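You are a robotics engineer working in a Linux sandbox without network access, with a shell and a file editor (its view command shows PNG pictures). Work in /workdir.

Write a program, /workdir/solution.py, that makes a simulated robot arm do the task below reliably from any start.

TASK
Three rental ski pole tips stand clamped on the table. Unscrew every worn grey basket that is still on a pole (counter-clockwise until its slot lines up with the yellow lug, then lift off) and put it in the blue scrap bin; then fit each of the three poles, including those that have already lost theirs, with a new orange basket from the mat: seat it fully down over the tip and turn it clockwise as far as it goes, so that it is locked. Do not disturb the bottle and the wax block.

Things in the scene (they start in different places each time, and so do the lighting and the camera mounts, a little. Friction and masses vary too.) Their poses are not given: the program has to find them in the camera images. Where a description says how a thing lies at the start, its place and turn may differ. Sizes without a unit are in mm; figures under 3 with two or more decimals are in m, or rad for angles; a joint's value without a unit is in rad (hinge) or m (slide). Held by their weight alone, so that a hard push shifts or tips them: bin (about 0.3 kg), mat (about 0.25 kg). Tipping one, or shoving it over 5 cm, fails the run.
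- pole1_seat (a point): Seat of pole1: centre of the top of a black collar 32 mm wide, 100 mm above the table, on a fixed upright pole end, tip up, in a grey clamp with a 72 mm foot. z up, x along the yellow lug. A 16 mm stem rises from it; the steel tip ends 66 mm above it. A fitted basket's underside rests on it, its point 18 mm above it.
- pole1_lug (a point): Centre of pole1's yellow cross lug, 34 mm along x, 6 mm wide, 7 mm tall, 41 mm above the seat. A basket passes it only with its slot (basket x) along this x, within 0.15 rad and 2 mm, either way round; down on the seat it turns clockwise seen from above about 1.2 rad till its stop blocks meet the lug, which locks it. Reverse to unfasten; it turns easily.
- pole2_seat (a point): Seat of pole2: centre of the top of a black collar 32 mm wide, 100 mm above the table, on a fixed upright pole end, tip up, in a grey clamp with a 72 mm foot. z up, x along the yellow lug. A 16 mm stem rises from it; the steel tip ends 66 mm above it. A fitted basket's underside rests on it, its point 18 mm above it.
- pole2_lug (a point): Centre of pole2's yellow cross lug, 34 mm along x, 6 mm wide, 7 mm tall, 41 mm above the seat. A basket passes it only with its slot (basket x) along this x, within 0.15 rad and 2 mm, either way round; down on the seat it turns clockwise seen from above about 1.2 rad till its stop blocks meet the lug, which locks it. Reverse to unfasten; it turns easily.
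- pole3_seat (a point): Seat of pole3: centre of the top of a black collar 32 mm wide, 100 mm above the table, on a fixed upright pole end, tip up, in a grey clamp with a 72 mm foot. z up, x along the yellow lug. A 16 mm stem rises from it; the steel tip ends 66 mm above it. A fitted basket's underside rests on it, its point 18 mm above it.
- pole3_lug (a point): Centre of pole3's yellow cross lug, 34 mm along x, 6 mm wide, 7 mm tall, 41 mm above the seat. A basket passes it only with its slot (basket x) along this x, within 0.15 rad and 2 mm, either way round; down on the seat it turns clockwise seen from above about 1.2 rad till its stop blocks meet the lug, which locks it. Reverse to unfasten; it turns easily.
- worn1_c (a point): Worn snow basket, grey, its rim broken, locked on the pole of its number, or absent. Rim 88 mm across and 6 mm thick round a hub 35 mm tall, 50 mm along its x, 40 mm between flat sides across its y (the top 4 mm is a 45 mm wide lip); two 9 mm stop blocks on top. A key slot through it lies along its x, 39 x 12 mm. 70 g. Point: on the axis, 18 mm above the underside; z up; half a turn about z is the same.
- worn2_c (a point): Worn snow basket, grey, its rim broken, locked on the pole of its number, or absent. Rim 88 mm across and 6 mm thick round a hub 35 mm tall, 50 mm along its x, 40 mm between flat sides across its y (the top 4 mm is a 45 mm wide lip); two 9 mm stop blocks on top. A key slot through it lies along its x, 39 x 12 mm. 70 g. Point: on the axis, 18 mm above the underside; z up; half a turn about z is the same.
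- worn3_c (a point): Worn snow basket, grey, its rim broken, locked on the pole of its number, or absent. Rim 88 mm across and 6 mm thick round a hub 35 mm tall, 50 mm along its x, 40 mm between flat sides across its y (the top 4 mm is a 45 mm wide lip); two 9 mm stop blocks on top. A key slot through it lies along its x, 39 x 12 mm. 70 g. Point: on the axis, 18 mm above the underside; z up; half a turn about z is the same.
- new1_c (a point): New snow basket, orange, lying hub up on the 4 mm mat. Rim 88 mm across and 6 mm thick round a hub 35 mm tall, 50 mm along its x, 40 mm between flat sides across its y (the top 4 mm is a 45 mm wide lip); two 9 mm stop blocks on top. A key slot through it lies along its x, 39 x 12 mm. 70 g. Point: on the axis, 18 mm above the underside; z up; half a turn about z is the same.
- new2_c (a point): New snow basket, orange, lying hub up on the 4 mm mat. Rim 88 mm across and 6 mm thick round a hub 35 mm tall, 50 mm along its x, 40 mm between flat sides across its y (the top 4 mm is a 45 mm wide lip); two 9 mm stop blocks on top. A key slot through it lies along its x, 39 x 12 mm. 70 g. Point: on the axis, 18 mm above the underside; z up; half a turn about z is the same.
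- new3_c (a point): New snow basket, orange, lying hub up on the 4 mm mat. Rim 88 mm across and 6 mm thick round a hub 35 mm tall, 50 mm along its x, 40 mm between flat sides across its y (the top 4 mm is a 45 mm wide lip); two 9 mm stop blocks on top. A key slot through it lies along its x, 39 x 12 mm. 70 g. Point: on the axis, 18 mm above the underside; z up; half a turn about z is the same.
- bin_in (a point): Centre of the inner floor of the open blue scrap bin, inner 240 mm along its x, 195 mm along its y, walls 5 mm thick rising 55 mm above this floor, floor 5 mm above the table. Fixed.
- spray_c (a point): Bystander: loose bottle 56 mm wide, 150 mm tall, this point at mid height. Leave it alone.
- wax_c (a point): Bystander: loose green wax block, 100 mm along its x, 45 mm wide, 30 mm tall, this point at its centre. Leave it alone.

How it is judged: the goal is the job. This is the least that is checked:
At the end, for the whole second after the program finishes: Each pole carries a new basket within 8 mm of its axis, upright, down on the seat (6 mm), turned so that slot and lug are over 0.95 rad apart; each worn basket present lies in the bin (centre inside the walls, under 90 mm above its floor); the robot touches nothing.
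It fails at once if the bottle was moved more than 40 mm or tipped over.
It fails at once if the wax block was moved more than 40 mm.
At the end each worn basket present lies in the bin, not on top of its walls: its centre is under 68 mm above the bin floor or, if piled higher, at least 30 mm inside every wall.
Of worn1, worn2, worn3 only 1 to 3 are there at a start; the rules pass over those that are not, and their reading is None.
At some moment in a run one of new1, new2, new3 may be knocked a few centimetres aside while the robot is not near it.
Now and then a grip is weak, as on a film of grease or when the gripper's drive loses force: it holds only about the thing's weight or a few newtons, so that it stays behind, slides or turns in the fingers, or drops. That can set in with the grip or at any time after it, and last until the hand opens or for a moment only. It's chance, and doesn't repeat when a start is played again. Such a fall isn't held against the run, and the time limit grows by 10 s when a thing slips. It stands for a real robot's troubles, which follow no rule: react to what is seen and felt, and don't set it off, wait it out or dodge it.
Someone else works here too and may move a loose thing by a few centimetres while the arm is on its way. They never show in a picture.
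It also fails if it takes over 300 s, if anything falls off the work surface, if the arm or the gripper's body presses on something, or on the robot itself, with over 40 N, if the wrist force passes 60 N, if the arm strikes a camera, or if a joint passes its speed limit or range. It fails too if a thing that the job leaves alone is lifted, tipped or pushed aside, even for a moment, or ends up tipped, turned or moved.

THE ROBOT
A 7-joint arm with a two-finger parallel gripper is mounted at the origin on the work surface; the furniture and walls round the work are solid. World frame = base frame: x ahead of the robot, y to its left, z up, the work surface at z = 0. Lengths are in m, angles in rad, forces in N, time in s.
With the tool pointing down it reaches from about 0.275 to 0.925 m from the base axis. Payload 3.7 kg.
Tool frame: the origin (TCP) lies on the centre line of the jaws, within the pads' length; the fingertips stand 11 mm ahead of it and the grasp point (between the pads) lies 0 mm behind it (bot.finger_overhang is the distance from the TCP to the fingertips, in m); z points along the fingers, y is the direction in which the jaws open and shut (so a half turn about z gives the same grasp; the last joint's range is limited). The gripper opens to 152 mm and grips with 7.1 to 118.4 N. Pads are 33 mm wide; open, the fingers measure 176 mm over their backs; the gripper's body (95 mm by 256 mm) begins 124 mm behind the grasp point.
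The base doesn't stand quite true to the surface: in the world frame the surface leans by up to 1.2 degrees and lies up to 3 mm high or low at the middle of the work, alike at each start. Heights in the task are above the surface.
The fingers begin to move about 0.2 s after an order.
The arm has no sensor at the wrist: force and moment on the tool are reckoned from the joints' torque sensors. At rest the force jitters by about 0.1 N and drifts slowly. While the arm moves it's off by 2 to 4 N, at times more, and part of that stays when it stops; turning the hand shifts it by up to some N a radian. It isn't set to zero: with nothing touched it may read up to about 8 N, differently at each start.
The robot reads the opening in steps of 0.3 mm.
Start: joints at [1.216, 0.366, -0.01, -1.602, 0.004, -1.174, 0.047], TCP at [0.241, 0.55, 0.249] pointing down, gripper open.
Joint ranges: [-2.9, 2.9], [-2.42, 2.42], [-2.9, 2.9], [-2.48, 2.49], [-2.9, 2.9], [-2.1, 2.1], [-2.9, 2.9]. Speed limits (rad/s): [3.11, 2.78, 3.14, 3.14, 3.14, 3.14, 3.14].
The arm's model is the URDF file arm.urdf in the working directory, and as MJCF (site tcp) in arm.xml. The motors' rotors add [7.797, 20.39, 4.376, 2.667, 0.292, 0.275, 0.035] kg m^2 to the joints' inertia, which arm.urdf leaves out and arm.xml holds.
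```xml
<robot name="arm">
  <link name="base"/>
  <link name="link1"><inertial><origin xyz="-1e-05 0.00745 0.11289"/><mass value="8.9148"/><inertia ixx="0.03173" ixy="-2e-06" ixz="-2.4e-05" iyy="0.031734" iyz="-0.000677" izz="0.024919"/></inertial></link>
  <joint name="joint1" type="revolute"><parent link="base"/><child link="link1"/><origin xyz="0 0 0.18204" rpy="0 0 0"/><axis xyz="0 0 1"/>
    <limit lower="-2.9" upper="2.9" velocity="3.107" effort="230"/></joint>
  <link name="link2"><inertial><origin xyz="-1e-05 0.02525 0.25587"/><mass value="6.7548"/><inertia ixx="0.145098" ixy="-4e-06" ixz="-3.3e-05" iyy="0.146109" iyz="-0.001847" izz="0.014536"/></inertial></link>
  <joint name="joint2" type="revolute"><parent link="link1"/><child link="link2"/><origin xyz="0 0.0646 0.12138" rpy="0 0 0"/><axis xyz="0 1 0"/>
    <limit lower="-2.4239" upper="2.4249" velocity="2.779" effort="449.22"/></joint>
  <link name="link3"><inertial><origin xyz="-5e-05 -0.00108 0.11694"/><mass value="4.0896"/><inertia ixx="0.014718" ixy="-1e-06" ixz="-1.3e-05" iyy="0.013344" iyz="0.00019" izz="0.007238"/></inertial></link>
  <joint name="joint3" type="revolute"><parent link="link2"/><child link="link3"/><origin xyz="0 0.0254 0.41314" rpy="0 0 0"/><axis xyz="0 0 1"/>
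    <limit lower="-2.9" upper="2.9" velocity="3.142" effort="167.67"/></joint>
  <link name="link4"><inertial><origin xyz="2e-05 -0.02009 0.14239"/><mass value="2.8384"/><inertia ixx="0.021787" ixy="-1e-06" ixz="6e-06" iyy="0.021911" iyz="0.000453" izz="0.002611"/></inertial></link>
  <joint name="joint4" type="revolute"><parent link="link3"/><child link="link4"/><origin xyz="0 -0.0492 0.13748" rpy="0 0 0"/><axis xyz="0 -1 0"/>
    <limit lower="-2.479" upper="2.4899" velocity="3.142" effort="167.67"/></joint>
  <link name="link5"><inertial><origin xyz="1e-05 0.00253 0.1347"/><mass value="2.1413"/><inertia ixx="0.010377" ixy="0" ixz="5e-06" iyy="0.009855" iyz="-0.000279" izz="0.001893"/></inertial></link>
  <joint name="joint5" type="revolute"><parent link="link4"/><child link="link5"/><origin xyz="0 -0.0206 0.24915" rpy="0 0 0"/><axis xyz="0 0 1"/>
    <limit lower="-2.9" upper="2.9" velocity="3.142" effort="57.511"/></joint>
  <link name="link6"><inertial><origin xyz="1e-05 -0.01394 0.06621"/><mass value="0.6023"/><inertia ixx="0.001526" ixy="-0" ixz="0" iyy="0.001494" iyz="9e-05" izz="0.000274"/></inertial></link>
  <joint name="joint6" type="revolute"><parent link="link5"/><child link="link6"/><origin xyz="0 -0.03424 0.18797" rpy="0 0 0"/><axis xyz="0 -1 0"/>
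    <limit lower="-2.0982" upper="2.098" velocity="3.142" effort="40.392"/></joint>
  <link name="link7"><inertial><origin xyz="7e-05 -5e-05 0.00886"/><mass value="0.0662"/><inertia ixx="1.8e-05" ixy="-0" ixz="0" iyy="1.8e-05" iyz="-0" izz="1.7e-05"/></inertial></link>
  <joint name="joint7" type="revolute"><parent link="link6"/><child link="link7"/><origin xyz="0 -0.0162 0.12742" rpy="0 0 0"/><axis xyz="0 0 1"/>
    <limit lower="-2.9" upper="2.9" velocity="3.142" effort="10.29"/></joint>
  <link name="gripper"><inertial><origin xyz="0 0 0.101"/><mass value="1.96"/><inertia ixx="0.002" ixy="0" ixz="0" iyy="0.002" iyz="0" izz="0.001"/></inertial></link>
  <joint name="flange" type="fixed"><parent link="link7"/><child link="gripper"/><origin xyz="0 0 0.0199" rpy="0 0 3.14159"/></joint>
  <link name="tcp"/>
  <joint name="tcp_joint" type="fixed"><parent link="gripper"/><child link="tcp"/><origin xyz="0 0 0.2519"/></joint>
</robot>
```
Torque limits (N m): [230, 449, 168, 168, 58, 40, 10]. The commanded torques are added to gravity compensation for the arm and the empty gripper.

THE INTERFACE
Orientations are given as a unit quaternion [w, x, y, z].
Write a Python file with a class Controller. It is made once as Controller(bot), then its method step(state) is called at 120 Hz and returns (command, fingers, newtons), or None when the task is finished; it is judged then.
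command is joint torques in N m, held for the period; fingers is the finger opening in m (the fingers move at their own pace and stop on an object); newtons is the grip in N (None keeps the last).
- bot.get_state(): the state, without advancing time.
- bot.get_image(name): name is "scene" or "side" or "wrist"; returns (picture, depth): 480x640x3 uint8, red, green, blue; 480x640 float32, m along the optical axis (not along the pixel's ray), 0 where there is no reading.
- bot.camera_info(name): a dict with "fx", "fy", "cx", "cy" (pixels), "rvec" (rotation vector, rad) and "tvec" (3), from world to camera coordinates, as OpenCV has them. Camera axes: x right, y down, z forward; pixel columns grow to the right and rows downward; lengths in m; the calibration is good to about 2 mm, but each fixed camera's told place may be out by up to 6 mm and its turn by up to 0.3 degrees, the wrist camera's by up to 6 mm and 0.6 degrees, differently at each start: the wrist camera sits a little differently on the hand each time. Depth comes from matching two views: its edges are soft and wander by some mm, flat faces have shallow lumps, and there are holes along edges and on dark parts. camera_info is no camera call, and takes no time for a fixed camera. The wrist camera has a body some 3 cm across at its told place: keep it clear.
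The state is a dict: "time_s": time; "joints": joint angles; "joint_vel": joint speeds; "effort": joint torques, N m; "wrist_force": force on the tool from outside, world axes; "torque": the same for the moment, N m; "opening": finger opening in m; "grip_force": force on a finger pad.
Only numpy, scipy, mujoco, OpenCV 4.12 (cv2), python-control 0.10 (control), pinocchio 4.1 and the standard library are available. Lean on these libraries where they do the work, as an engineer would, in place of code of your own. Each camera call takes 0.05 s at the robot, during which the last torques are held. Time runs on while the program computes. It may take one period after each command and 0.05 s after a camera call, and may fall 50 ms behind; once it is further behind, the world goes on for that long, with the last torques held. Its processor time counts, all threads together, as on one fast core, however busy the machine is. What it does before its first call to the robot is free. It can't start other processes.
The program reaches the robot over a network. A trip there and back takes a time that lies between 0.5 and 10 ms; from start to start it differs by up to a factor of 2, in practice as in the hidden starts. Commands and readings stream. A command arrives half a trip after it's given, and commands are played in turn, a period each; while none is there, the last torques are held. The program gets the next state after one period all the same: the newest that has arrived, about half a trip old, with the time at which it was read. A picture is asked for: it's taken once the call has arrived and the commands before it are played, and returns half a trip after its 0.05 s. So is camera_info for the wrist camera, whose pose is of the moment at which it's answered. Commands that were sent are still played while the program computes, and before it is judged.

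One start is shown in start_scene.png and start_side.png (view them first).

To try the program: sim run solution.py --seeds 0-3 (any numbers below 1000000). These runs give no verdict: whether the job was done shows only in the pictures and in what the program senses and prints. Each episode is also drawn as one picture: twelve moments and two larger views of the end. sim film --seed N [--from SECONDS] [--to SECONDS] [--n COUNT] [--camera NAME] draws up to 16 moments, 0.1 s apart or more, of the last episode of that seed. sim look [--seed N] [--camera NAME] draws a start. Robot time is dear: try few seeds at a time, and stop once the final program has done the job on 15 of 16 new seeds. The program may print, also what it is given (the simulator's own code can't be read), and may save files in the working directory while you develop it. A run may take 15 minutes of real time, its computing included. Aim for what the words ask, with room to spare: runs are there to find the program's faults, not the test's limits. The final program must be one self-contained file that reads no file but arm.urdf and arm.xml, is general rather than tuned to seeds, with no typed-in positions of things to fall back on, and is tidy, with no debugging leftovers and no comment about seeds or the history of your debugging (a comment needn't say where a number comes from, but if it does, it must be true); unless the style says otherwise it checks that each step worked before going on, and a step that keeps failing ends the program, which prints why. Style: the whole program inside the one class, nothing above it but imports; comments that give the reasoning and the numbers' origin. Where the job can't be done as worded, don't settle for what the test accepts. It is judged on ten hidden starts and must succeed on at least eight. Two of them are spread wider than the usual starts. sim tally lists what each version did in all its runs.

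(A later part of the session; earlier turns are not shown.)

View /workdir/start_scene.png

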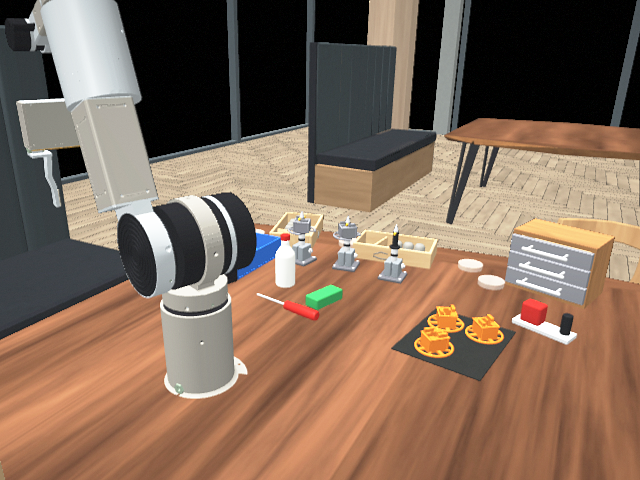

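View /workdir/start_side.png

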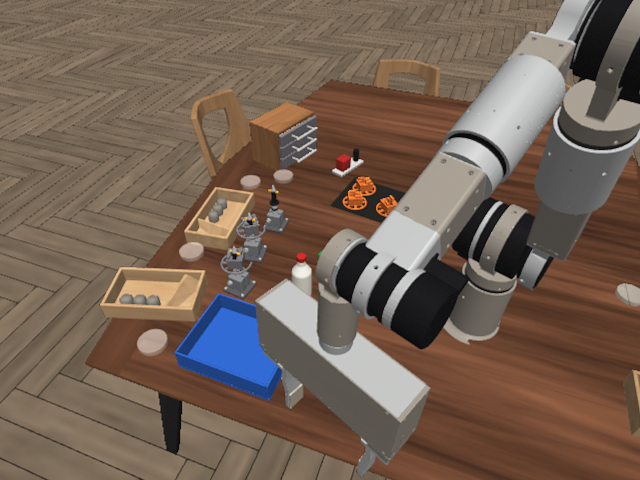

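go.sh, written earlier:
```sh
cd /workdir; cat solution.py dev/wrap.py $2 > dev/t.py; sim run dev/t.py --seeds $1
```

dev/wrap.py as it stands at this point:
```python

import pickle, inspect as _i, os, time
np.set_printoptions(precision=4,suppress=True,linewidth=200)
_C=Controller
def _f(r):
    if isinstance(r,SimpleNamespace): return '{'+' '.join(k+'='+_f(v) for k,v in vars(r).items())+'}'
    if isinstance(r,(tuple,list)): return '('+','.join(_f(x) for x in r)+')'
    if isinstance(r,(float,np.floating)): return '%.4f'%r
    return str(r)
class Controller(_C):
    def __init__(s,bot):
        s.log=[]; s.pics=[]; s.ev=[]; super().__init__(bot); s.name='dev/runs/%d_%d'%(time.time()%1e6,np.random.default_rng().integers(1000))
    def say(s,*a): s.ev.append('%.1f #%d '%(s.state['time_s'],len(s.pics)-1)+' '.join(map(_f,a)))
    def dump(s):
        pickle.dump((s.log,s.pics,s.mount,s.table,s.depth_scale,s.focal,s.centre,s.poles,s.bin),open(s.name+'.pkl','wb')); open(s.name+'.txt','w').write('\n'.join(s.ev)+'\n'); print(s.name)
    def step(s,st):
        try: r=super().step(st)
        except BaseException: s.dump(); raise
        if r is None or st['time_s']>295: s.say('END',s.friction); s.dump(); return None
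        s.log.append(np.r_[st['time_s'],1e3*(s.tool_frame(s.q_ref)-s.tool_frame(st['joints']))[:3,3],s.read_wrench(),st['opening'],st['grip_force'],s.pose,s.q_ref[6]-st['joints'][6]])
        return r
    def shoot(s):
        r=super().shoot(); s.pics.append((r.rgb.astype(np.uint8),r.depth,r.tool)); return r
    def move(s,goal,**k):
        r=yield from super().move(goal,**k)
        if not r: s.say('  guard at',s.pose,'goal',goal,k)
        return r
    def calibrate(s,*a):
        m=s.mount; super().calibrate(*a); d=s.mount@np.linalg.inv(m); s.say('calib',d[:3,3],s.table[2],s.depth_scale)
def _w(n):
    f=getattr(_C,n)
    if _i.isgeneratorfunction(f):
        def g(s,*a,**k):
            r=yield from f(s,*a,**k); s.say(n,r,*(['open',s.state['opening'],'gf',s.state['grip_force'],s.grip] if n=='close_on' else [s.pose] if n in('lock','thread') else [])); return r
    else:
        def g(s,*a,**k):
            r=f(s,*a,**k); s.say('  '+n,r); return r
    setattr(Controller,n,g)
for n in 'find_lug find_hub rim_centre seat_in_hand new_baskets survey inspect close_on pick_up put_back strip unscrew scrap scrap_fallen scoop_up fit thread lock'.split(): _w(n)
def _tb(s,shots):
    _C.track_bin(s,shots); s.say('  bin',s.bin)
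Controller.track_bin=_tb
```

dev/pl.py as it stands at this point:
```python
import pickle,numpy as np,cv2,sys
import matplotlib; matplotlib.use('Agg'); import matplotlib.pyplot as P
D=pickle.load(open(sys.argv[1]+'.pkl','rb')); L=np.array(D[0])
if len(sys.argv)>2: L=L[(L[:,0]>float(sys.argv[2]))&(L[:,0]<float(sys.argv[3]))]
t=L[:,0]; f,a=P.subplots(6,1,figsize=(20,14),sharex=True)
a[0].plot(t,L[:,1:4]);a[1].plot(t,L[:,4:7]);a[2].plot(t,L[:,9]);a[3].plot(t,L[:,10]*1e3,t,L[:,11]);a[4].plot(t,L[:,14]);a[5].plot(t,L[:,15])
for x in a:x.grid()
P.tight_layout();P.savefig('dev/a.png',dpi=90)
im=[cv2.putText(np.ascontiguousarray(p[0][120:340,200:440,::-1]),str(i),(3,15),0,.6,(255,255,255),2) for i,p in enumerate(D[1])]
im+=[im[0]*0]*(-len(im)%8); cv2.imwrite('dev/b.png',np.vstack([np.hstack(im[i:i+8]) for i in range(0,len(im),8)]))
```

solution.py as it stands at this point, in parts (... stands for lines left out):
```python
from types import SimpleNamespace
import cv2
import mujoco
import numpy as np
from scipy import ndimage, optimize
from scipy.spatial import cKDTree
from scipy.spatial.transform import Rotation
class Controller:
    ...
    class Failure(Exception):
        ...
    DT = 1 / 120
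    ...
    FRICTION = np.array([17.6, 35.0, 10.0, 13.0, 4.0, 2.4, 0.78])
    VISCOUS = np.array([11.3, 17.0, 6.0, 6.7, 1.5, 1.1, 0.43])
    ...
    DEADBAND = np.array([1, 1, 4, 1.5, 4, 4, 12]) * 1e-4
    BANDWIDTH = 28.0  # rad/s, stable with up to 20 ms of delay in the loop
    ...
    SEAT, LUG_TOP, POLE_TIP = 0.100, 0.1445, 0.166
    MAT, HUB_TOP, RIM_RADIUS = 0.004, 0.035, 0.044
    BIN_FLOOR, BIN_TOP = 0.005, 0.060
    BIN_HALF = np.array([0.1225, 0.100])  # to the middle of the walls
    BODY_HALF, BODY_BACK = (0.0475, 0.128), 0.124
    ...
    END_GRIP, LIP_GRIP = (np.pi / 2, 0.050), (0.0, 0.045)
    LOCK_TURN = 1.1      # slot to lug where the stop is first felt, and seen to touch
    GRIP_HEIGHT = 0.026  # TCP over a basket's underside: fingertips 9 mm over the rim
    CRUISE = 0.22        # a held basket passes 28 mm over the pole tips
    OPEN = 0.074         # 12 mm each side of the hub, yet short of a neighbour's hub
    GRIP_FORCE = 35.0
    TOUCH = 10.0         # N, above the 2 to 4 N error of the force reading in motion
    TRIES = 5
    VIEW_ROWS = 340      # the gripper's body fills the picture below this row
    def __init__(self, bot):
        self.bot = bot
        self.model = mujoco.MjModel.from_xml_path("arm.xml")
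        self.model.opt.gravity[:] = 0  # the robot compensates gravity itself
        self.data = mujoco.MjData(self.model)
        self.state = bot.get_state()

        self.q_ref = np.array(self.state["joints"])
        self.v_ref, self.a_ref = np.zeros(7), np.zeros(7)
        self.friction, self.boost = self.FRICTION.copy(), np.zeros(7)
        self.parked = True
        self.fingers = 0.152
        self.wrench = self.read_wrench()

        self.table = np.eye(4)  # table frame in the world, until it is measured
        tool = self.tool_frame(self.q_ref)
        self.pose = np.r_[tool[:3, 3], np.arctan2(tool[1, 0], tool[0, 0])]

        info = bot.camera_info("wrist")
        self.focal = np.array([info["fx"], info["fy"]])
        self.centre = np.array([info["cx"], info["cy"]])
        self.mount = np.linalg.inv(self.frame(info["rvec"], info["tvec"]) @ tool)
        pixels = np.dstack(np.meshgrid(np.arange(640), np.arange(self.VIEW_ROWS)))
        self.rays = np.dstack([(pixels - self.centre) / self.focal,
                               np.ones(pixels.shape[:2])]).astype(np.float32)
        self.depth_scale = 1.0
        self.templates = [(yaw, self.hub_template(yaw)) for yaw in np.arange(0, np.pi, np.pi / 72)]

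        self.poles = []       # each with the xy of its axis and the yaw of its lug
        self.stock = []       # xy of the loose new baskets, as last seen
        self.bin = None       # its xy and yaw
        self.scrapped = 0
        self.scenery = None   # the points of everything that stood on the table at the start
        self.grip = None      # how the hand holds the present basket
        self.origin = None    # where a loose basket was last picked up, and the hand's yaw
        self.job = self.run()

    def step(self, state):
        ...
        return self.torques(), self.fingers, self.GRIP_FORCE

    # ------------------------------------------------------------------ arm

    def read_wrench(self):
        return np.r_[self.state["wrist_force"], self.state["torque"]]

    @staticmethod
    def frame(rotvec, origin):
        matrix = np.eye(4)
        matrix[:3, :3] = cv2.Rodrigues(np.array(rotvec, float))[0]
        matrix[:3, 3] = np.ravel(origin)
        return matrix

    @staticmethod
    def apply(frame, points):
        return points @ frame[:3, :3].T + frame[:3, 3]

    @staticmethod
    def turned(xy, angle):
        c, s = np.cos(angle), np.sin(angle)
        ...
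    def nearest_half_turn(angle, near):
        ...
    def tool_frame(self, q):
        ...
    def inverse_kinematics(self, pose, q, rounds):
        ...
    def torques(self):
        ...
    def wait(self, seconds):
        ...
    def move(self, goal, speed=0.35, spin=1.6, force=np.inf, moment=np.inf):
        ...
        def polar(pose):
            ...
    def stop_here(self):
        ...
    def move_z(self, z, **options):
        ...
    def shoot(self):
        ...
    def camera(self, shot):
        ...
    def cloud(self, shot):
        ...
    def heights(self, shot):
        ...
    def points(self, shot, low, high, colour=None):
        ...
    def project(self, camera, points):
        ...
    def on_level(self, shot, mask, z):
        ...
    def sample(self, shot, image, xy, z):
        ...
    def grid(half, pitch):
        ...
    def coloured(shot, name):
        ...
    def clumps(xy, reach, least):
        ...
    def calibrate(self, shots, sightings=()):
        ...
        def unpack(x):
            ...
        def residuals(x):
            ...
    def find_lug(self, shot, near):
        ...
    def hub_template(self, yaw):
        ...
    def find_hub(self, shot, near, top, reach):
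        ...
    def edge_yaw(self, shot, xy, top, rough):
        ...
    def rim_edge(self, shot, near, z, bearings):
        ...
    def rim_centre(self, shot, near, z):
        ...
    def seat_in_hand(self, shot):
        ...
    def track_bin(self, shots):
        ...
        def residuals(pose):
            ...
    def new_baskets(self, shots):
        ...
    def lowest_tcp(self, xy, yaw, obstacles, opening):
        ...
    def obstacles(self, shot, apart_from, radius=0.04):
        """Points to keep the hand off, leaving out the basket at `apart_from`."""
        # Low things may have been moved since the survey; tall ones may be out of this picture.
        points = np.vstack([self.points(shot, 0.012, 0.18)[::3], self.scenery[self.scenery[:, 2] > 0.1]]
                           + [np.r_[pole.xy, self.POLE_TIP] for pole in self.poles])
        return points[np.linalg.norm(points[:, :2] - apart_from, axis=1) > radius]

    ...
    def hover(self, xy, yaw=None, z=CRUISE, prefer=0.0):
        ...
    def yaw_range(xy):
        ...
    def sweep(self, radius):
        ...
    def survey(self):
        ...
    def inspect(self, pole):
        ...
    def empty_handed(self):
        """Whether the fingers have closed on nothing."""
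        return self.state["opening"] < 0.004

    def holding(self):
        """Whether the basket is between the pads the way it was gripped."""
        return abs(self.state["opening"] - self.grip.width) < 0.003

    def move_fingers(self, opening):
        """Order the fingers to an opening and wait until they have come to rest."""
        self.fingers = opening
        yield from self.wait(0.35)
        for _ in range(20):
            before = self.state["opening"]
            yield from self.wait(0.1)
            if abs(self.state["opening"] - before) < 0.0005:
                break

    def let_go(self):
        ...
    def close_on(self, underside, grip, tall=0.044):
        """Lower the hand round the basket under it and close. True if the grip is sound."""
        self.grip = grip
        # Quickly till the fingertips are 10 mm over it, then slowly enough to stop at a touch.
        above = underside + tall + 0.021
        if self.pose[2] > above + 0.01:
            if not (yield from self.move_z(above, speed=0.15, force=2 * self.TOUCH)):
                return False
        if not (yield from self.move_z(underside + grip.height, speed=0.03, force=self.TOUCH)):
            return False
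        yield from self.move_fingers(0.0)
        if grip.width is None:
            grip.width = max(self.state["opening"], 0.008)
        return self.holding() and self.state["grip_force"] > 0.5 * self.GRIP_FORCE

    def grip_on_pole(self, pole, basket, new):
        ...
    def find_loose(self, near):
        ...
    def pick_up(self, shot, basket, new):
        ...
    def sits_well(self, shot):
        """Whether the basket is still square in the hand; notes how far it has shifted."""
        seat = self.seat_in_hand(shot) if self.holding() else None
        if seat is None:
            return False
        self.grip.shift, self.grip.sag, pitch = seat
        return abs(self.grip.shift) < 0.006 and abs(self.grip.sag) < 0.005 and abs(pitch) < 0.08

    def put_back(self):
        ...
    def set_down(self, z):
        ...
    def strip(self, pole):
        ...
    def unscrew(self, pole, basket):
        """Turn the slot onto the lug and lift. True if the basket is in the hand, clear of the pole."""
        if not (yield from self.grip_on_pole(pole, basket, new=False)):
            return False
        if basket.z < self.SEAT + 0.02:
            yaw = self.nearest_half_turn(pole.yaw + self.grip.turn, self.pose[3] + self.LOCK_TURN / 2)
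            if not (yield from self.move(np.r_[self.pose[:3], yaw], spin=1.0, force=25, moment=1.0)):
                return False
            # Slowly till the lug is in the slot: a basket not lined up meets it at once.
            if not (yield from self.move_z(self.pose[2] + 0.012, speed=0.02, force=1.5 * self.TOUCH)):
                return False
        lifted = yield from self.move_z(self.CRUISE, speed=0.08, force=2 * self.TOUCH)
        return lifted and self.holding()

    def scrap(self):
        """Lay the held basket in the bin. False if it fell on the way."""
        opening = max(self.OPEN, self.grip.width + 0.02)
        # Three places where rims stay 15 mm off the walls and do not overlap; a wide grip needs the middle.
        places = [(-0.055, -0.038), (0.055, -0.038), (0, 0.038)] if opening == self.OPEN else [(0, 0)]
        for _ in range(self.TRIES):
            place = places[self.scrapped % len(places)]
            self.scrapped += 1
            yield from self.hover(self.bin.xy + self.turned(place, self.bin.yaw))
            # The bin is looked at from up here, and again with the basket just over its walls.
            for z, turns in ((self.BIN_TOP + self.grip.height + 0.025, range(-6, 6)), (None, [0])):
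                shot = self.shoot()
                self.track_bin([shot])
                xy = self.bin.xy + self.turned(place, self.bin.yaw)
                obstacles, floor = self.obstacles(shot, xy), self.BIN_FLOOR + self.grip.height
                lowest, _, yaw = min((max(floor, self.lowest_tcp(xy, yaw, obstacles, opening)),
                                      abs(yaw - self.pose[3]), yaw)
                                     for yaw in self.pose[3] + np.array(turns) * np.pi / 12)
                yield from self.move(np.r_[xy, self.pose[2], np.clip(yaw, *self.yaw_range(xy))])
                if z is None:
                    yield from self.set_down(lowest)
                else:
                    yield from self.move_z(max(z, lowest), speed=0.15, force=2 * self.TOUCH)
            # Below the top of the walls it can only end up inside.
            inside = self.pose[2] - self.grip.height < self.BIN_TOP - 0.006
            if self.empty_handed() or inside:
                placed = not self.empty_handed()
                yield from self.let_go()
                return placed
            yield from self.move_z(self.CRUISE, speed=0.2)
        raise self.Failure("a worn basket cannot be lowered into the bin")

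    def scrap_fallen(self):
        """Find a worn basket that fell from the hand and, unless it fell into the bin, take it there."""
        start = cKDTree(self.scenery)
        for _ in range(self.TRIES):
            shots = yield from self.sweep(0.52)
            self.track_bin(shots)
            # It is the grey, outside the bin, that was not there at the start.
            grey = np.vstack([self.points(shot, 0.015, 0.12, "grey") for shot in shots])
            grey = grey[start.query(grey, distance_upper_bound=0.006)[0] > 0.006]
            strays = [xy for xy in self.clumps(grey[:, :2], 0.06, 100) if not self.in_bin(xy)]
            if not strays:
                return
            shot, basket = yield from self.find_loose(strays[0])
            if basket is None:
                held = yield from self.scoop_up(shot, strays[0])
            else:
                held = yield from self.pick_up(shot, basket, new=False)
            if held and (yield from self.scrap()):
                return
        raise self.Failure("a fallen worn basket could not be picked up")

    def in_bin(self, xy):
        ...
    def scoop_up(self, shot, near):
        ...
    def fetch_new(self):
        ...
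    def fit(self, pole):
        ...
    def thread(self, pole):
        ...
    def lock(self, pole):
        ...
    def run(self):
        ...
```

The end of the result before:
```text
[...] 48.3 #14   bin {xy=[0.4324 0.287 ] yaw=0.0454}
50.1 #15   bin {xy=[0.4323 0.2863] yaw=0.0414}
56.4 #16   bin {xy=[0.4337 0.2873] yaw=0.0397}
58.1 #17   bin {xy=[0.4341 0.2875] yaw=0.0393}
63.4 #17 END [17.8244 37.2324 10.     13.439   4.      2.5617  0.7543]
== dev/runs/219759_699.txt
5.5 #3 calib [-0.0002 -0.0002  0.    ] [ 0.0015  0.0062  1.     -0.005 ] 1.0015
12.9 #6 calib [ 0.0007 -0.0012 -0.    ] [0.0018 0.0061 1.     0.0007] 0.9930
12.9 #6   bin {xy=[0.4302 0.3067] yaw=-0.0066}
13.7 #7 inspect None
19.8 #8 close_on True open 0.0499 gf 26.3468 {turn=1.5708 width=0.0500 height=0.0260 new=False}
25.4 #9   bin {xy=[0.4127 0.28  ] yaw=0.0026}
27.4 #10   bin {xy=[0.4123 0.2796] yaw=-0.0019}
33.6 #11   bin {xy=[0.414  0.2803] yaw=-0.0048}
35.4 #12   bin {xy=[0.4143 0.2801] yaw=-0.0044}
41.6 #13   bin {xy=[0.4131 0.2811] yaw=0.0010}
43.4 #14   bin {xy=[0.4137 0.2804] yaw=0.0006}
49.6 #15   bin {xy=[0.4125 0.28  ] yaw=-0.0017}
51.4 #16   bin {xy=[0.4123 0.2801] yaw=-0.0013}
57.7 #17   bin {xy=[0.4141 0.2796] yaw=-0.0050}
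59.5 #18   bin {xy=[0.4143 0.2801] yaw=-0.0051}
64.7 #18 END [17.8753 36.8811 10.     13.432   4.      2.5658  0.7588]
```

```bash
cd /workdir; python - <<'E'
exec(open('dev/ed.py').read())
between("    def scrap(self):","    def scrap_fallen",'''    def scrap(self):
        """Lay the held basket in the bin. False if it fell on the way."""
        opening = max(self.OPEN, self.grip.width + 0.02)
        # Three places where rims stay 15 mm off the walls and do not overlap; a wide grip needs the middle.
        places = [(-0.055, -0.038), (0.055, -0.038), (0, 0.038)] if opening == self.OPEN else [(0, 0)]
        floor = self.BIN_FLOOR + self.grip.height
        for _ in range(self.TRIES):
            place = places[self.bin_visits % len(places)]
            self.bin_visits += 1
            yield from self.hover(self.bin_point(place))
            shot = self.shoot()
            self.track_bin([shot])
            xy = self.bin_point(place)
            obstacles, bearing = self.obstacles(shot, xy), np.arctan2(xy[1], xy[0])
            # The yaw that lets the hand down furthest, and of those the nearest.
            yaw = min(bearing + np.arange(-8, 9) * np.pi / 12,
                      key=lambda yaw: (max(floor, self.lowest_tcp(xy, yaw, obstacles, opening)),
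                                       abs(yaw - self.pose[3])))
            yield from self.move(np.r_[xy, self.CRUISE, yaw])
            # Another look with the basket just over the walls, in case the bin was moved meanwhile.
            yield from self.move_z(self.BIN_TOP + self.grip.height + 0.025, speed=0.15, force=2 * self.TOUCH)
            self.track_bin([self.shoot()])
            xy = self.bin_point(place)
            yield from self.move(np.r_[xy, self.pose[2], yaw])
            yield from self.set_down(max(floor, self.lowest_tcp(xy, yaw, obstacles, opening)))
            # Below the top of the walls it can only end up inside.
            inside = self.pose[2] - self.grip.height < self.BIN_TOP - 0.006
            if self.empty_handed() or inside:
                placed = not self.empty_handed()
                yield from self.let_go()
                return placed
            yield from self.move_z(self.CRUISE, speed=0.2)
        raise self.Failure("a worn basket cannot be lowered into the bin")

    def bin_point(self, offset):
        return self.bin.xy + self.turned(offset, self.bin.yaw)

''')
rep("self.scrapped = 0","self.bin_visits = 0")
between("    @staticmethod\n    def yaw_range","    def sweep","")
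rep('''"""Points to keep the hand off, leaving out the basket at `apart_from`."""''','''"""Points to keep the hand off, seen from the cruising height, but for those at `apart_from`."""''')
save()
E
python - <<'E'
import pickle,numpy as np
L=np.array(pickle.load(open('/workdir/dev/runs/219759_699.pkl','rb'))[0]); m=(L[:,0]>19)&(L[:,0]<26); print(L[m][::20][:,[0,10,11]].round(4).T)
E
cat > dev/sum.sh <<'E'
cd /workdir; for f in dev/runs/*.txt; do echo == $f; grep -E "False|None$|END|guard|seat_in|fallen|put_back|scoop|INJ" $f | grep -vE "survey|strip|fit None|spin.: 0.25|speed.: 0.007|close_on True"; done; mv dev/runs/* dev/old
E
mv dev/runs/* dev/old; bash dev/go.sh 10; bash dev/sum.sh
```

```text
[[19.0083 19.175  19.3417 19.5083 19.675  19.8417 20.0083 20.175  20.3417
  20.5083 20.675  20.8417 21.0083 21.175  21.3417 21.5083 21.675  21.8417
  22.0083 22.175  22.3417 22.5083 22.675  22.8417 23.0083 23.175  23.3417
  23.5083 23.675  23.8417 24.0083 24.175  24.3417 24.5083 24.675  24.8417
  25.0083 25.175  25.3417 25.5667 25.7333 25.9   ]
 [ 0.0739  0.0739  0.0739  0.0678  0.0499  0.0499  0.0499  0.0499  0.0499
   0.0499  0.0499  0.0499  0.0499  0.0499  0.0499  0.0499  0.0499  0.0499
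   0.0499  0.0499  0.0499  0.0499  0.0499  0.0499  0.0499  0.0499  0.0499
   0.0499  0.0499  0.0499  0.0499  0.0499  0.0499  0.0499  0.0499  0.0499
   0.0499  0.0499  0.0499  0.0499  0.0499  0.0499]
 [ 0.      0.      0.      0.     34.9978 11.0841  9.8877  9.8804  9.8804
   9.8812  9.8806  9.8797  9.8853  9.8888  9.8877  9.8869  9.8892  9.8874
   9.8886  9.8891  9.8884  9.8879  9.888   9.8879  9.8881  9.8883  9.887
   9.8876  9.8875  9.8879  9.8872  9.8835  9.8829  9.8833  9.8832  9.8846
   9.8877  9.8881  9.8892  9.8882  9.8879  9.8877]]
seed 10: ran (118.36 s, 0.87 s of it while the program computed)
  peaks (forces smoothed over 0.04 s; joint_speed as a share of its limit): {'wrist_N': 16.09, 'joint_speed': 0.55}; upsets: ['new2 knocked at 17.9 s']
  printed:
    dev/runs/219889_778
seed 10 drawn, picture: /workdir/pics/film_11_10.png
1 run
== dev/runs/219889_778.txt
32.8 #10 inspect None
62.5 #16   seat_in_hand (-0.0002,-0.0001,-0.0160)
64.7 #17   seat_in_hand (-0.0002,-0.0002,-0.0126)
76.2 #19   find_hub None
84.8 #22   seat_in_hand (-0.0004,-0.0002,-0.0206)
87.5 #23   seat_in_hand (-0.0004,-0.0001,-0.0175)
105.6 #27   seat_in_hand (0.0001,-0.0002,-0.0100)
107.2 #28   seat_in_hand (-0.0000,-0.0002,-0.0074)
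116.9 #29 END [17.7421 38.4899 10.     13.5938  4.      2.5522  0.8462]
```

```bash
cd /workdir; python - <<'E'
exec(open('dev/ed.py').read())
rep("""        return self.holding() and self.state["grip_force"] > 0.5 * self.GRIP_FORCE
""","""        return self.holding_firmly()
""")
rep("    def move_fingers(","""    def holding_firmly(self):
        return self.holding() and self.state["grip_force"] > 0.6 * self.GRIP_FORCE

    def move_fingers(""")
rep("""            if not (yield from self.move(np.r_[self.pose[:3], yaw], spin=1.0, force=25, moment=1.0)):
                return False
""","""            turned = yield from self.move(np.r_[self.pose[:3], yaw], spin=1.0, force=25, moment=1.0)
            if not (turned and self.holding_firmly()):
                return False
""")
rep("seat = self.seat_in_hand(shot) if self.holding() else None","seat = self.seat_in_hand(shot) if self.holding() else None")
save()
E
bash dev/go.sh 11-16; bash dev/sum.sh
```

```text
seed 11: ran (136.86 s, 0.95 s of it while the program computed)
  peaks (forces smoothed over 0.04 s; joint_speed as a share of its limit): {'wrist_N': 13.84, 'joint_speed': 0.55}; upsets: ['new3 knocked at 25.6 s']
  printed:
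    dev/runs/220100_798
seed 12: stopped at 237.18 s: the program stopped with an error, or used up its computing time (237.18 s, 1.02 s of it while the program computed)
  peaks (forces smoothed over 0.04 s; joint_speed as a share of its limit): {'wrist_N': 13.88, 'joint_speed': 0.55}; upsets: ['new1 knocked at 16.7 s']
  printed:
    Traceback (most recent call last):
      File "/workdir/dev/t.py", line 928, in step
        if r is None or st['time_s']>295: s.say('END',s.friction); s.dump(); return None
                                                                   ~~~~~~^^
      File "/workdir/dev/t.py", line 924, in dump
        pickle.dump((s.log,s.pics,s.mount,s.table,s.depth_scale,s.focal,s.centre,s.poles,s.bin),open(s.name+'.pkl','wb')); open(s.name+'.txt','w').write('\n'.join(s.ev)+'\n'); print(s.name)
        ~~~~~~~~~~~^^^^^^^^^^^^^^^^^^^^^^^^^^^^^^^^^^^^^^^^^^^^^^^^^^^^^^^^^^^^^^^^^^^^^^^^^^^^^^^^^^^^^^^^^^^^^^^^^^^^^^
    OSError: [Errno 27] File too large
    Stopped: a new basket could not be locked on its pole
seed 13: ran (114.97 s, 0.83 s of it while the program computed)
  peaks (forces smoothed over 0.04 s; joint_speed as a share of its limit): {'wrist_N': 27.33, 'joint_speed': 0.55}; upsets: ['bin was moved 32 mm at 24.5 s', 'new1 knocked at 53.3 s']
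  printed:
    dev/runs/220100_12
seed 14: ran (95.2 s, 0.68 s of it while the program computed)
  peaks (forces smoothed over 0.04 s; joint_speed as a share of its limit): {'wrist_N': 16.73, 'joint_speed': 0.55}; upsets: ['new3 knocked at 52.5 s']
  printed:
    dev/runs/220101_738
seed 15: ran (121.77 s, 0.83 s of it while the program computed)
  peaks (forces smoothed over 0.04 s; joint_speed as a share of its limit): {'wrist_N': 17.59, 'joint_speed': 0.55}; upsets: ['new3 knocked at 37.6 s']
  printed:
    dev/runs/220271_843
seed 16: ran (100.72 s, 0.59 s of it while the program computed)
  peaks (forces smoothed over 0.04 s; joint_speed as a share of its limit): {'wrist_N': 16.54, 'joint_speed': 0.55}; upsets: ['bin was moved 20 mm at 24.4 s']
  printed:
    dev/runs/220307_987
seed 11 drawn, picture: /workdir/pics/film_17_11.png
seed 12 drawn, picture: /workdir/pics/film_17_12.png
seed 13 drawn, picture: /workdir/pics/film_17_13.png
seed 14 drawn, picture: /workdir/pics/film_17_14.png
seed 15 drawn, picture: /workdir/pics/film_17_15.png
seed 16 drawn, picture: /workdir/pics/film_17_16.png
6 run
== dev/runs/220100_12.txt
13.7 #7 inspect None
53.4 #14   find_hub None
61.0 #17   seat_in_hand (0.0001,-0.0001,-0.0344)
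62.2 #18   seat_in_hand (-0.0001,-0.0002,-0.0392)
81.3 #22   seat_in_hand (0.0004,-0.0002,-0.0064)
83.2 #23   seat_in_hand (0.0002,-0.0002,-0.0044)
101.5 #27   seat_in_hand (-0.0004,-0.0002,-0.0119)
103.9 #28   seat_in_hand (-0.0004,-0.0002,-0.0099)
113.5 #29 END [17.8553 37.8016 10.     13.4001  4.      2.555   0.8243]
== dev/runs/220100_798.txt
79.6 #18   seat_in_hand (-0.0002,-0.0003,-0.0129)
81.8 #19   seat_in_hand (-0.0002,-0.0002,-0.0088)
99.9 #23   seat_in_hand (-0.0000,-0.0001,-0.0045)
102.3 #24   seat_in_hand (-0.0002,-0.0003,-0.0086)
114.8 #26   find_hub None
123.5 #29   seat_in_hand (-0.0002,-0.0002,-0.0050)
125.7 #30   seat_in_hand (-0.0002,-0.0002,-0.0050)
135.3 #31 END [17.6641 38.3156 10.     13.6007  4.      2.5546  0.8381]
== dev/runs/220101_738.txt
32.5 #10 inspect None
33.7 #11 inspect None
41.6 #14   seat_in_hand (0.0002,-0.0001,-0.0054)
43.6 #15   seat_in_hand (-0.0000,-0.0001,-0.0083)
61.0 #19   seat_in_hand (-0.0002,-0.0002,-0.0028)
62.9 #20   seat_in_hand (-0.0002,-0.0001,-0.0047)
74.0 #22   find_hub None
81.7 #25   seat_in_hand (-0.0000,-0.0001,0.0016)
83.5 #26   seat_in_hand (-0.0002,-0.0001,0.0023)
93.7 #27 END [17.7562 37.9635 10.     13.5835  4.      2.5498  0.8465]
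== dev/runs/220271_843.txt
54.5 #13 inspect None
62.8 #16   seat_in_hand (0.0002,-0.0002,-0.0128)
65.3 #17   seat_in_hand (-0.0000,-0.0002,-0.0066)
85.7 #21   seat_in_hand (0.0002,-0.0001,-0.0052)
87.3 #22   seat_in_hand (0.0002,-0.0002,-0.0045)
98.8 #24   find_hub None
108.0 #27   seat_in_hand (-0.0004,-0.0003,-0.0107)
110.6 #28   seat_in_hand (-0.0004,-0.0003,-0.0075)
120.3 #29 END [17.9478 38.4268 10.     13.6521  4.      2.5551  0.8736]
== dev/runs/220307_987.txt
13.6 #7 inspect None
34.4 #11 inspect None
44.1 #14   seat_in_hand (-0.0004,-0.0000,-0.0137)
47.2 #15   seat_in_hand (-0.0007,-0.0000,-0.0169)
65.9 #19   seat_in_hand (-0.0002,-0.0003,-0.0130)
67.9 #20   seat_in_hand (-0.0002,-0.0003,-0.0115)
87.2 #24   seat_in_hand (-0.0003,-0.0001,-0.0142)
89.5 #25   seat_in_hand (-0.0007,-0.0002,-0.0172)
99.3 #26 END [18.0081 37.9485 10.     13.5801  4.      2.5563  0.8736]
```

```bash
cd /workdir; ls -la dev/old | tail -20; python - <<'E'
s=open('dev/wrap.py').read()
s=s.replace("pickle.dump((s.log,s.pics,","open(s.name+'.txt','w').write('\\n'.join(s.ev)+'\\n'); pickle.dump((np.array(s.log,np.float32),s.pics,")
s=s.replace("(r.rgb.astype(np.uint8),r.depth,r.tool)","(cv2.imencode('.png',r.rgb.astype(np.uint8))[1],cv2.imencode('.png',np.round(np.minimum(r.depth,3)*1e4).astype(np.uint16))[1],r.tool)")
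open('dev/wrap.py','w').write(s)
dec="[(cv2.imdecode(p[0],-1),cv2.imdecode(p[1],-1).astype(np.float32)/1e4,p[2]) if p[0].ndim<3 else p for p in %s]"
s=open('dev/ld.py').read(); s=s.replace("    class B:","    pics="+dec%'pics'+"\n    class B:"); open('dev/ld.py','w').write(s)
s=open('dev/pl.py').read(); s=s.replace("enumerate(D[1])","enumerate("+dec%'D[1]'+")"); open('dev/pl.py','w').write(s)
E
sim film --seed 12 --from 40 --to 130 --n 16 --camera wrist
```

View /workdir/pics/film_17_12.png

```text
-rw-r--r-- 1 agent agent     1351 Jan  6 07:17 219759_300.txt
-rw-r--r-- 1 agent agent 31742510 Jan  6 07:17 219759_439.pkl
-rw-r--r-- 1 agent agent     1488 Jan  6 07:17 219759_439.txt
-rw-r--r-- 1 agent agent 28659015 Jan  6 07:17 219759_69.pkl
-rw-r--r-- 1 agent agent     1341 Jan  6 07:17 219759_69.txt
-rw-r--r-- 1 agent agent 30208569 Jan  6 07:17 219759_699.pkl
-rw-r--r-- 1 agent agent     1432 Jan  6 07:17 219759_699.txt
-rw-r--r-- 1 agent agent 47982241 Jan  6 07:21 219889_778.pkl
-rw-r--r-- 1 agent agent     4248 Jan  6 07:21 219889_778.txt
-rw-r--r-- 1 agent agent 47915832 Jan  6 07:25 220100_12.pkl
-rw-r--r-- 1 agent agent     4278 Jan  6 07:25 220100_12.txt
-rw-r--r-- 1 agent agent 51394589 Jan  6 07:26 220100_798.pkl
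-rw-r--r-- 1 agent agent     4442 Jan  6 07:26 220100_798.txt
-rw-r--r-- 1 agent agent 44480242 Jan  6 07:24 220101_738.pkl
-rw-r--r-- 1 agent agent     3745 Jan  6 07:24 220101_738.txt
-rw-r--r-- 1 agent agent 67108864 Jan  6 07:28 220101_899.pkl
-rw-r--r-- 1 agent agent 48051806 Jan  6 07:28 220271_843.pkl
-rw-r--r-- 1 agent agent     4213 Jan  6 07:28 220271_843.txt
-rw-r--r-- 1 agent agent 43070842 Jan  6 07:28 220307_987.pkl
-rw-r--r-- 1 agent agent     3677 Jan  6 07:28 220307_987.txt
picture: /workdir/pics/part_0_12.png
```

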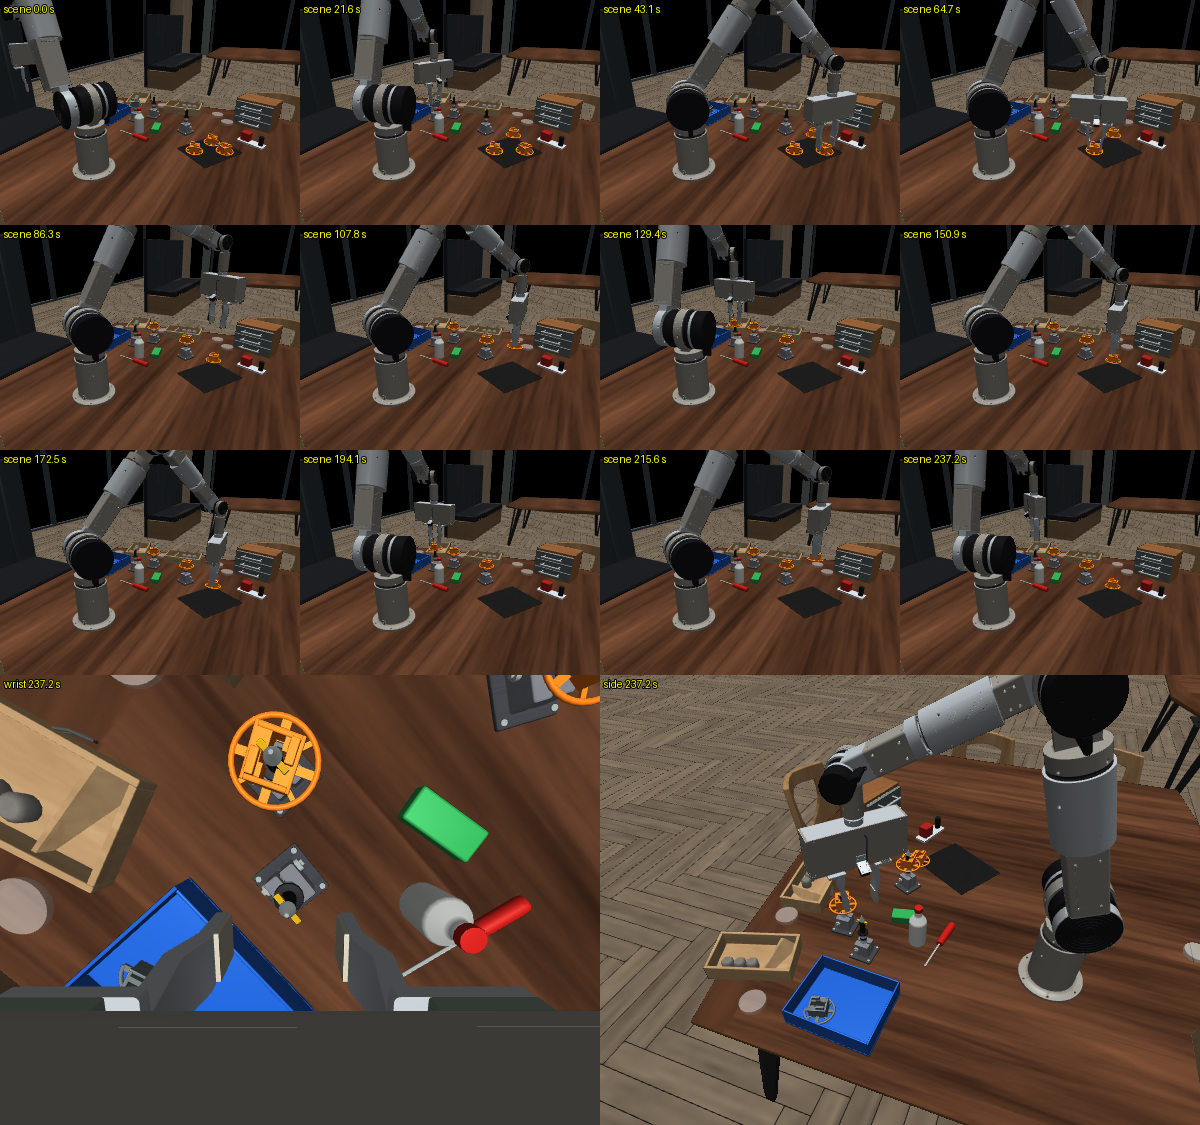

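View /workdir/pics/part_0_12.png

```bash
cd /workdir; cat dev/old/219759_439.txt | head -24; python - <<'E'
import pickle,numpy as np
u=pickle._Unpickler(open('dev/old/220101_899.pkl','rb'))
try: u.load()
except Exception as e: print(type(e))
L=[x for x in u.memo.values() if isinstance(x,np.ndarray) and x.shape==(17,)]; L=np.array(L); print(L.shape)
np.set_printoptions(precision=3,suppress=True,linewidth=200)
m=(L[:,0]>92)&(L[:,0]<122); print(L[m][::60][:,[0,4,5,6,9,10,11,12,13,14,15]])
E
```

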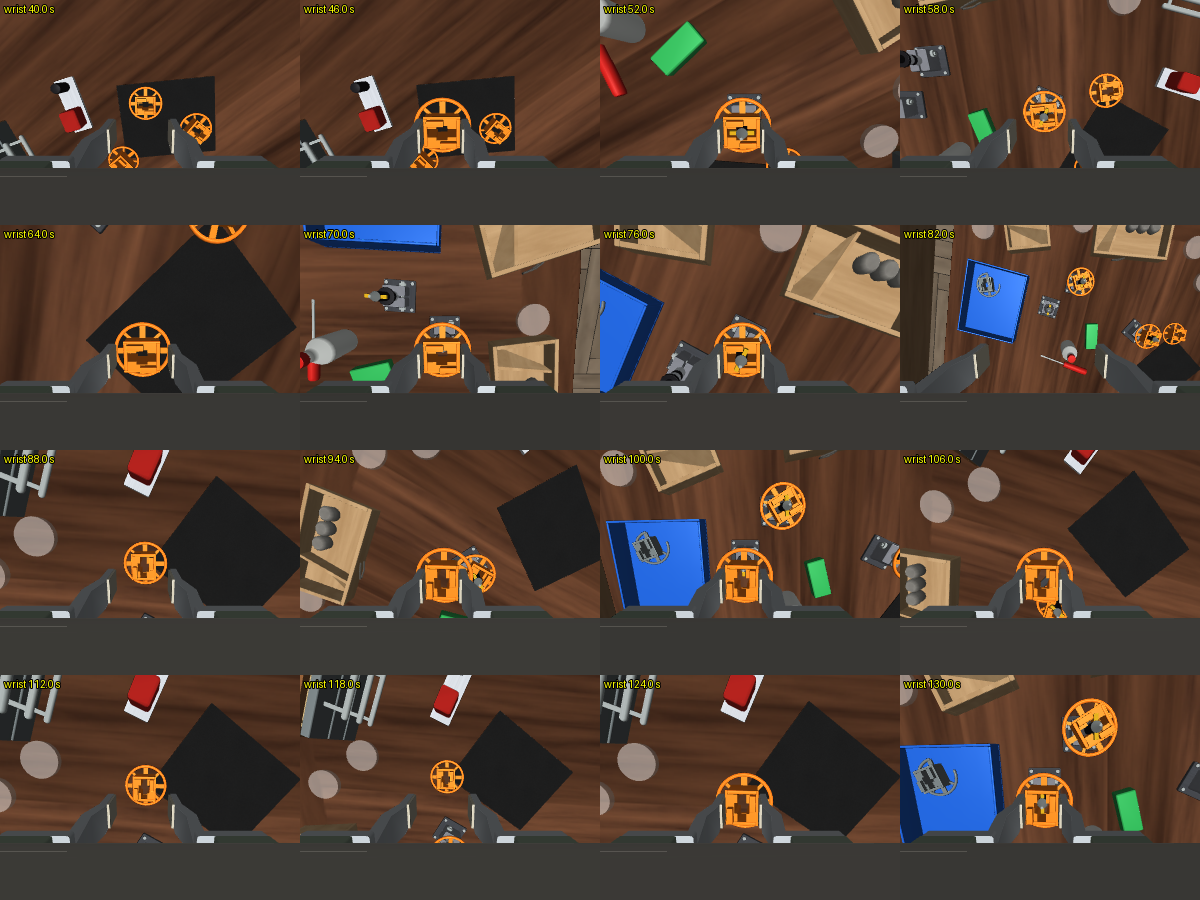

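```text
5.5 #3 calib [-0. -0.  0.] [0.0018 0.0062 1.     0.0016] 1.0002
5.5 #3   new_baskets ([ 0.4621 -0.4078],[ 0.4042 -0.4875],[ 0.3419 -0.3595])
7.4 #4   find_lug ([ 0.5311 -0.2415],2.6686)
9.3 #5   find_lug ([ 0.5307 -0.2467],2.6627)
12.6 #6   find_lug ([ 0.5263 -0.2433],2.6632)
12.6 #6 calib [-0.0009  0.003   0.    ] [0.0018 0.0062 1.     0.0025] 0.9987
12.6 #6   new_baskets ([ 0.4608 -0.4096],[ 0.4025 -0.4894],[ 0.3399 -0.3613])
12.6 #6   bin {xy=[0.5252 0.3042] yaw=3.0900}
12.6 #6 survey None
13.3 #7   find_lug ([ 0.5293 -0.244 ],2.6625)
13.3 #7 inspect None
13.3 #7 strip None
14.9 #8   find_lug ([0.6538 0.0232],-0.0043)
14.9 #8 inspect None
14.9 #8 strip None
16.1 #9   find_lug ([0.5512 0.1049],3.0665)
16.1 #9   find_hub {xy=[0.5512 0.1049] z=0.0999 yaw=1.9693}
16.1 #9 inspect {xy=[0.5512 0.1049] z=0.0999 yaw=1.9693}
20.7 #9 close_on True open 0.0499 gf 34.9678 {turn=1.5708 width=0.0500 height=0.0260 new=False}
24.6 #9 unscrew True
26.0 #10   bin {xy=[0.5273 0.3065] yaw=3.0875}
28.1 #11   bin {xy=[0.5269 0.3052] yaw=3.0870}
34.4 #12   bin {xy=[0.5246 0.306 ] yaw=3.0883}
36.1 #13   bin {xy=[0.5242 0.3051] yaw=3.0795}
<class 'EOFError'>
(27921, 17)
[[ 92.008   2.677   3.755  -2.476   0.934   0.044  34.995   0.55   -0.4     0.067  -1.502]
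 [ 92.508   2.533   3.466  -2.697   0.697   0.044  34.995   0.55   -0.4     0.167  -1.502]
 [ 93.008   3.262   3.438  -1.704   0.786   0.044  34.994   0.55   -0.4     0.22   -1.502]
 [ 93.567   1.533  -1.434  -1.406   0.206   0.044  34.992   0.559  -0.378   0.22   -1.442]
 [ 94.067   2.443   2.307  -0.294   0.267   0.044  34.986   0.601  -0.216   0.22   -1.006]
 [ 94.567   1.072   1.245  -1.14    0.07    0.044  34.985   0.597  -0.043   0.22   -0.526]
 [ 95.067   1.82    3.108  -0.548  -0.219   0.044  34.992   0.557   0.093   0.22   -0.113]
 [ 95.625   2.923   1.841   0.528  -0.264   0.044  34.994   0.551   0.105   0.218  -0.073]
 [ 96.125   1.242   3.48    0.547   0.055   0.044  34.994   0.552   0.105   0.197  -0.073]
 [ 96.625   2.009   3.563   0.546  -0.074   0.044  34.995   0.552   0.105   0.188  -0.073]
 [ 97.125   0.975   2.502   0.1     0.007   0.044  34.994   0.552   0.105   0.177  -0.073]
 [ 97.625  -1.237  10.776   1.473   0.032   0.044  34.996   0.552   0.105   0.166  -0.073]
 [ 98.125  -1.227  10.975   2.927   0.023   0.044  34.994   0.552   0.105   0.155  -0.073]
 [ 98.625  -1.199  12.252  -4.169   0.108   0.044  34.992   0.552   0.105   0.153  -0.075]
 [ 99.125   1.09    4.26   -2.371   0.194   0.044  34.995   0.552   0.105   0.182  -0.075]
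 [ 99.625   0.427   3.858  -3.625   0.162   0.044  34.994   0.552   0.105   0.212  -0.075]
 [100.192   1.658   1.827  -0.287  -0.074   0.044  34.995   0.552   0.105   0.218  -0.075]
 [100.692   1.095   3.474  -0.429   0.059   0.044  34.995   0.552   0.105   0.197  -0.075]
 [101.192   1.183   3.375   0.125   0.066   0.044  34.993   0.552   0.105   0.188  -0.075]
 [101.692   1.383   3.275  -1.155   0.032   0.044  34.996   0.552   0.105   0.177  -0.075]
 [102.192  -2.106  10.495   2.733   0.22    0.044  34.993   0.552   0.105   0.166  -0.075]
 [102.692  -0.985  11.012   3.596   0.036   0.044  34.993   0.552   0.105   0.155  -0.075]
 [103.192  -0.837   9.936  -5.507   0.058   0.044  34.996   0.552   0.105   0.161  -0.075]
 [103.692   0.195   5.835  -2.99    0.198   0.044  34.994   0.552   0.105   0.191  -0.075]
 [104.192   1.695   3.048  -2.142  -0.051   0.044  34.996   0.552   0.105   0.219  -0.075]
 [104.692  -1.481   6.174  -2.352   0.392   0.044  34.994   0.556   0.095   0.22   -0.107]
 [105.192   2.147   5.083  -0.361   0.475   0.044  34.986   0.597  -0.036   0.22   -0.507]
 [105.692   2.273   4.972  -0.722   0.798   0.044  34.985   0.602  -0.209   0.22   -0.986]
 [106.192   2.176   3.383  -2.658   1.038   0.044  34.991   0.561  -0.374   0.22   -1.43 ]
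 [106.692   2.039   4.824  -2.046   0.987   0.044  34.994   0.55   -0.4     0.22   -1.502]
 [107.192   3.56    3.815   0.042   0.843   0.044  34.996   0.55   -0.4     0.188  -1.502]
 [107.692   2.671   3.466  -1.321   0.507   0.044  34.993   0.55   -0.4     0.128  -1.502]
 [108.192   2.371   3.584   0.428   0.679   0.044  34.996   0.55   -0.4     0.074  -1.502]
 [108.692   3.212   1.874   1.642   0.534   0.044  34.993   0.55   -0.4     0.068  -1.502]
 [109.192   2.604   2.53   -0.624   0.608   0.044  34.994   0.55   -0.4     0.056  -1.502]
 [109.692   2.673   2.892  -0.941   0.645   0.044  34.994   0.55   -0.4     0.044  -1.502]
 [110.192   3.152   2.369  -0.038   0.644   0.044  34.995   0.55   -0.4     0.031  -1.502]
 [110.692   2.905   3.211  -0.43    0.742   0.044  34.993   0.55   -0.4     0.029  -1.502]
 [111.192   2.803   3.051   0.443   0.698   0.074   0.      0.55   -0.4     0.029  -1.502]
 [111.692   0.622   1.69   -2.41    0.578   0.074   0.      0.55   -0.4     0.07   -1.502]
 [112.192   2.039   3.353  -2.629   0.792   0.074   0.      0.55   -0.4     0.169  -1.502]
 [112.692   2.433   3.309  -3.153   0.711   0.074   0.      0.55   -0.4     0.22   -1.502]
 [113.192   2.484   3.383  -3.306   0.751   0.089   0.      0.55   -0.4     0.22   -1.502]
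 [113.692   2.618   3.416  -3.294   0.743   0.094   0.      0.55   -0.4     0.22   -1.502]
 [114.192   0.952  -0.153  -2.235   0.394   0.076   0.      0.564  -0.367   0.22   -1.451]
 [114.692   1.402   1.294  -0.364   0.279   0.074   0.      0.603  -0.199   0.22   -1.191]
 [115.192   1.809   2.675  -1.674   0.47    0.074   0.      0.594  -0.026   0.22   -0.917]
 [115.692   1.783   3.994  -0.154   0.214   0.074   0.      0.554   0.098   0.22   -0.698]
 [116.25   -0.102   6.276  -0.219   0.715   0.074   0.      0.552   0.102   0.22   -0.69 ]
 [116.75    2.288   5.612  -0.141   0.796   0.074   0.      0.59   -0.005   0.22   -0.882]
 [117.25    3.102   4.617  -0.684   0.847   0.074   0.      0.605  -0.176   0.22   -1.156]
 [117.75    1.932   2.833  -1.219   0.922   0.074   0.      0.57   -0.351   0.22   -1.425]
 [118.25    3.027   4.242   1.36    0.957   0.074   0.      0.55   -0.4     0.22   -1.502]
 [118.875   3.246   4.254   1.092   0.927   0.074   0.      0.549  -0.401   0.22   -1.518]
 [119.375   1.315   3.301   0.538   0.637   0.074   0.      0.549  -0.401   0.168  -1.518]
 [119.875   3.489   3.454   0.85    0.811   0.074   0.      0.549  -0.401   0.08   -1.518]
 [120.5     2.98    3.496   2.518   0.747   0.074   0.      0.548  -0.401   0.072  -1.52 ]
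 [121.      3.578   3.149   2.445   0.777   0.074   0.      0.547  -0.4     0.07   -1.524]
 [121.5     3.038   3.163   1.452   0.667   0.074   0.      0.547  -0.4     0.055  -1.524]]
```

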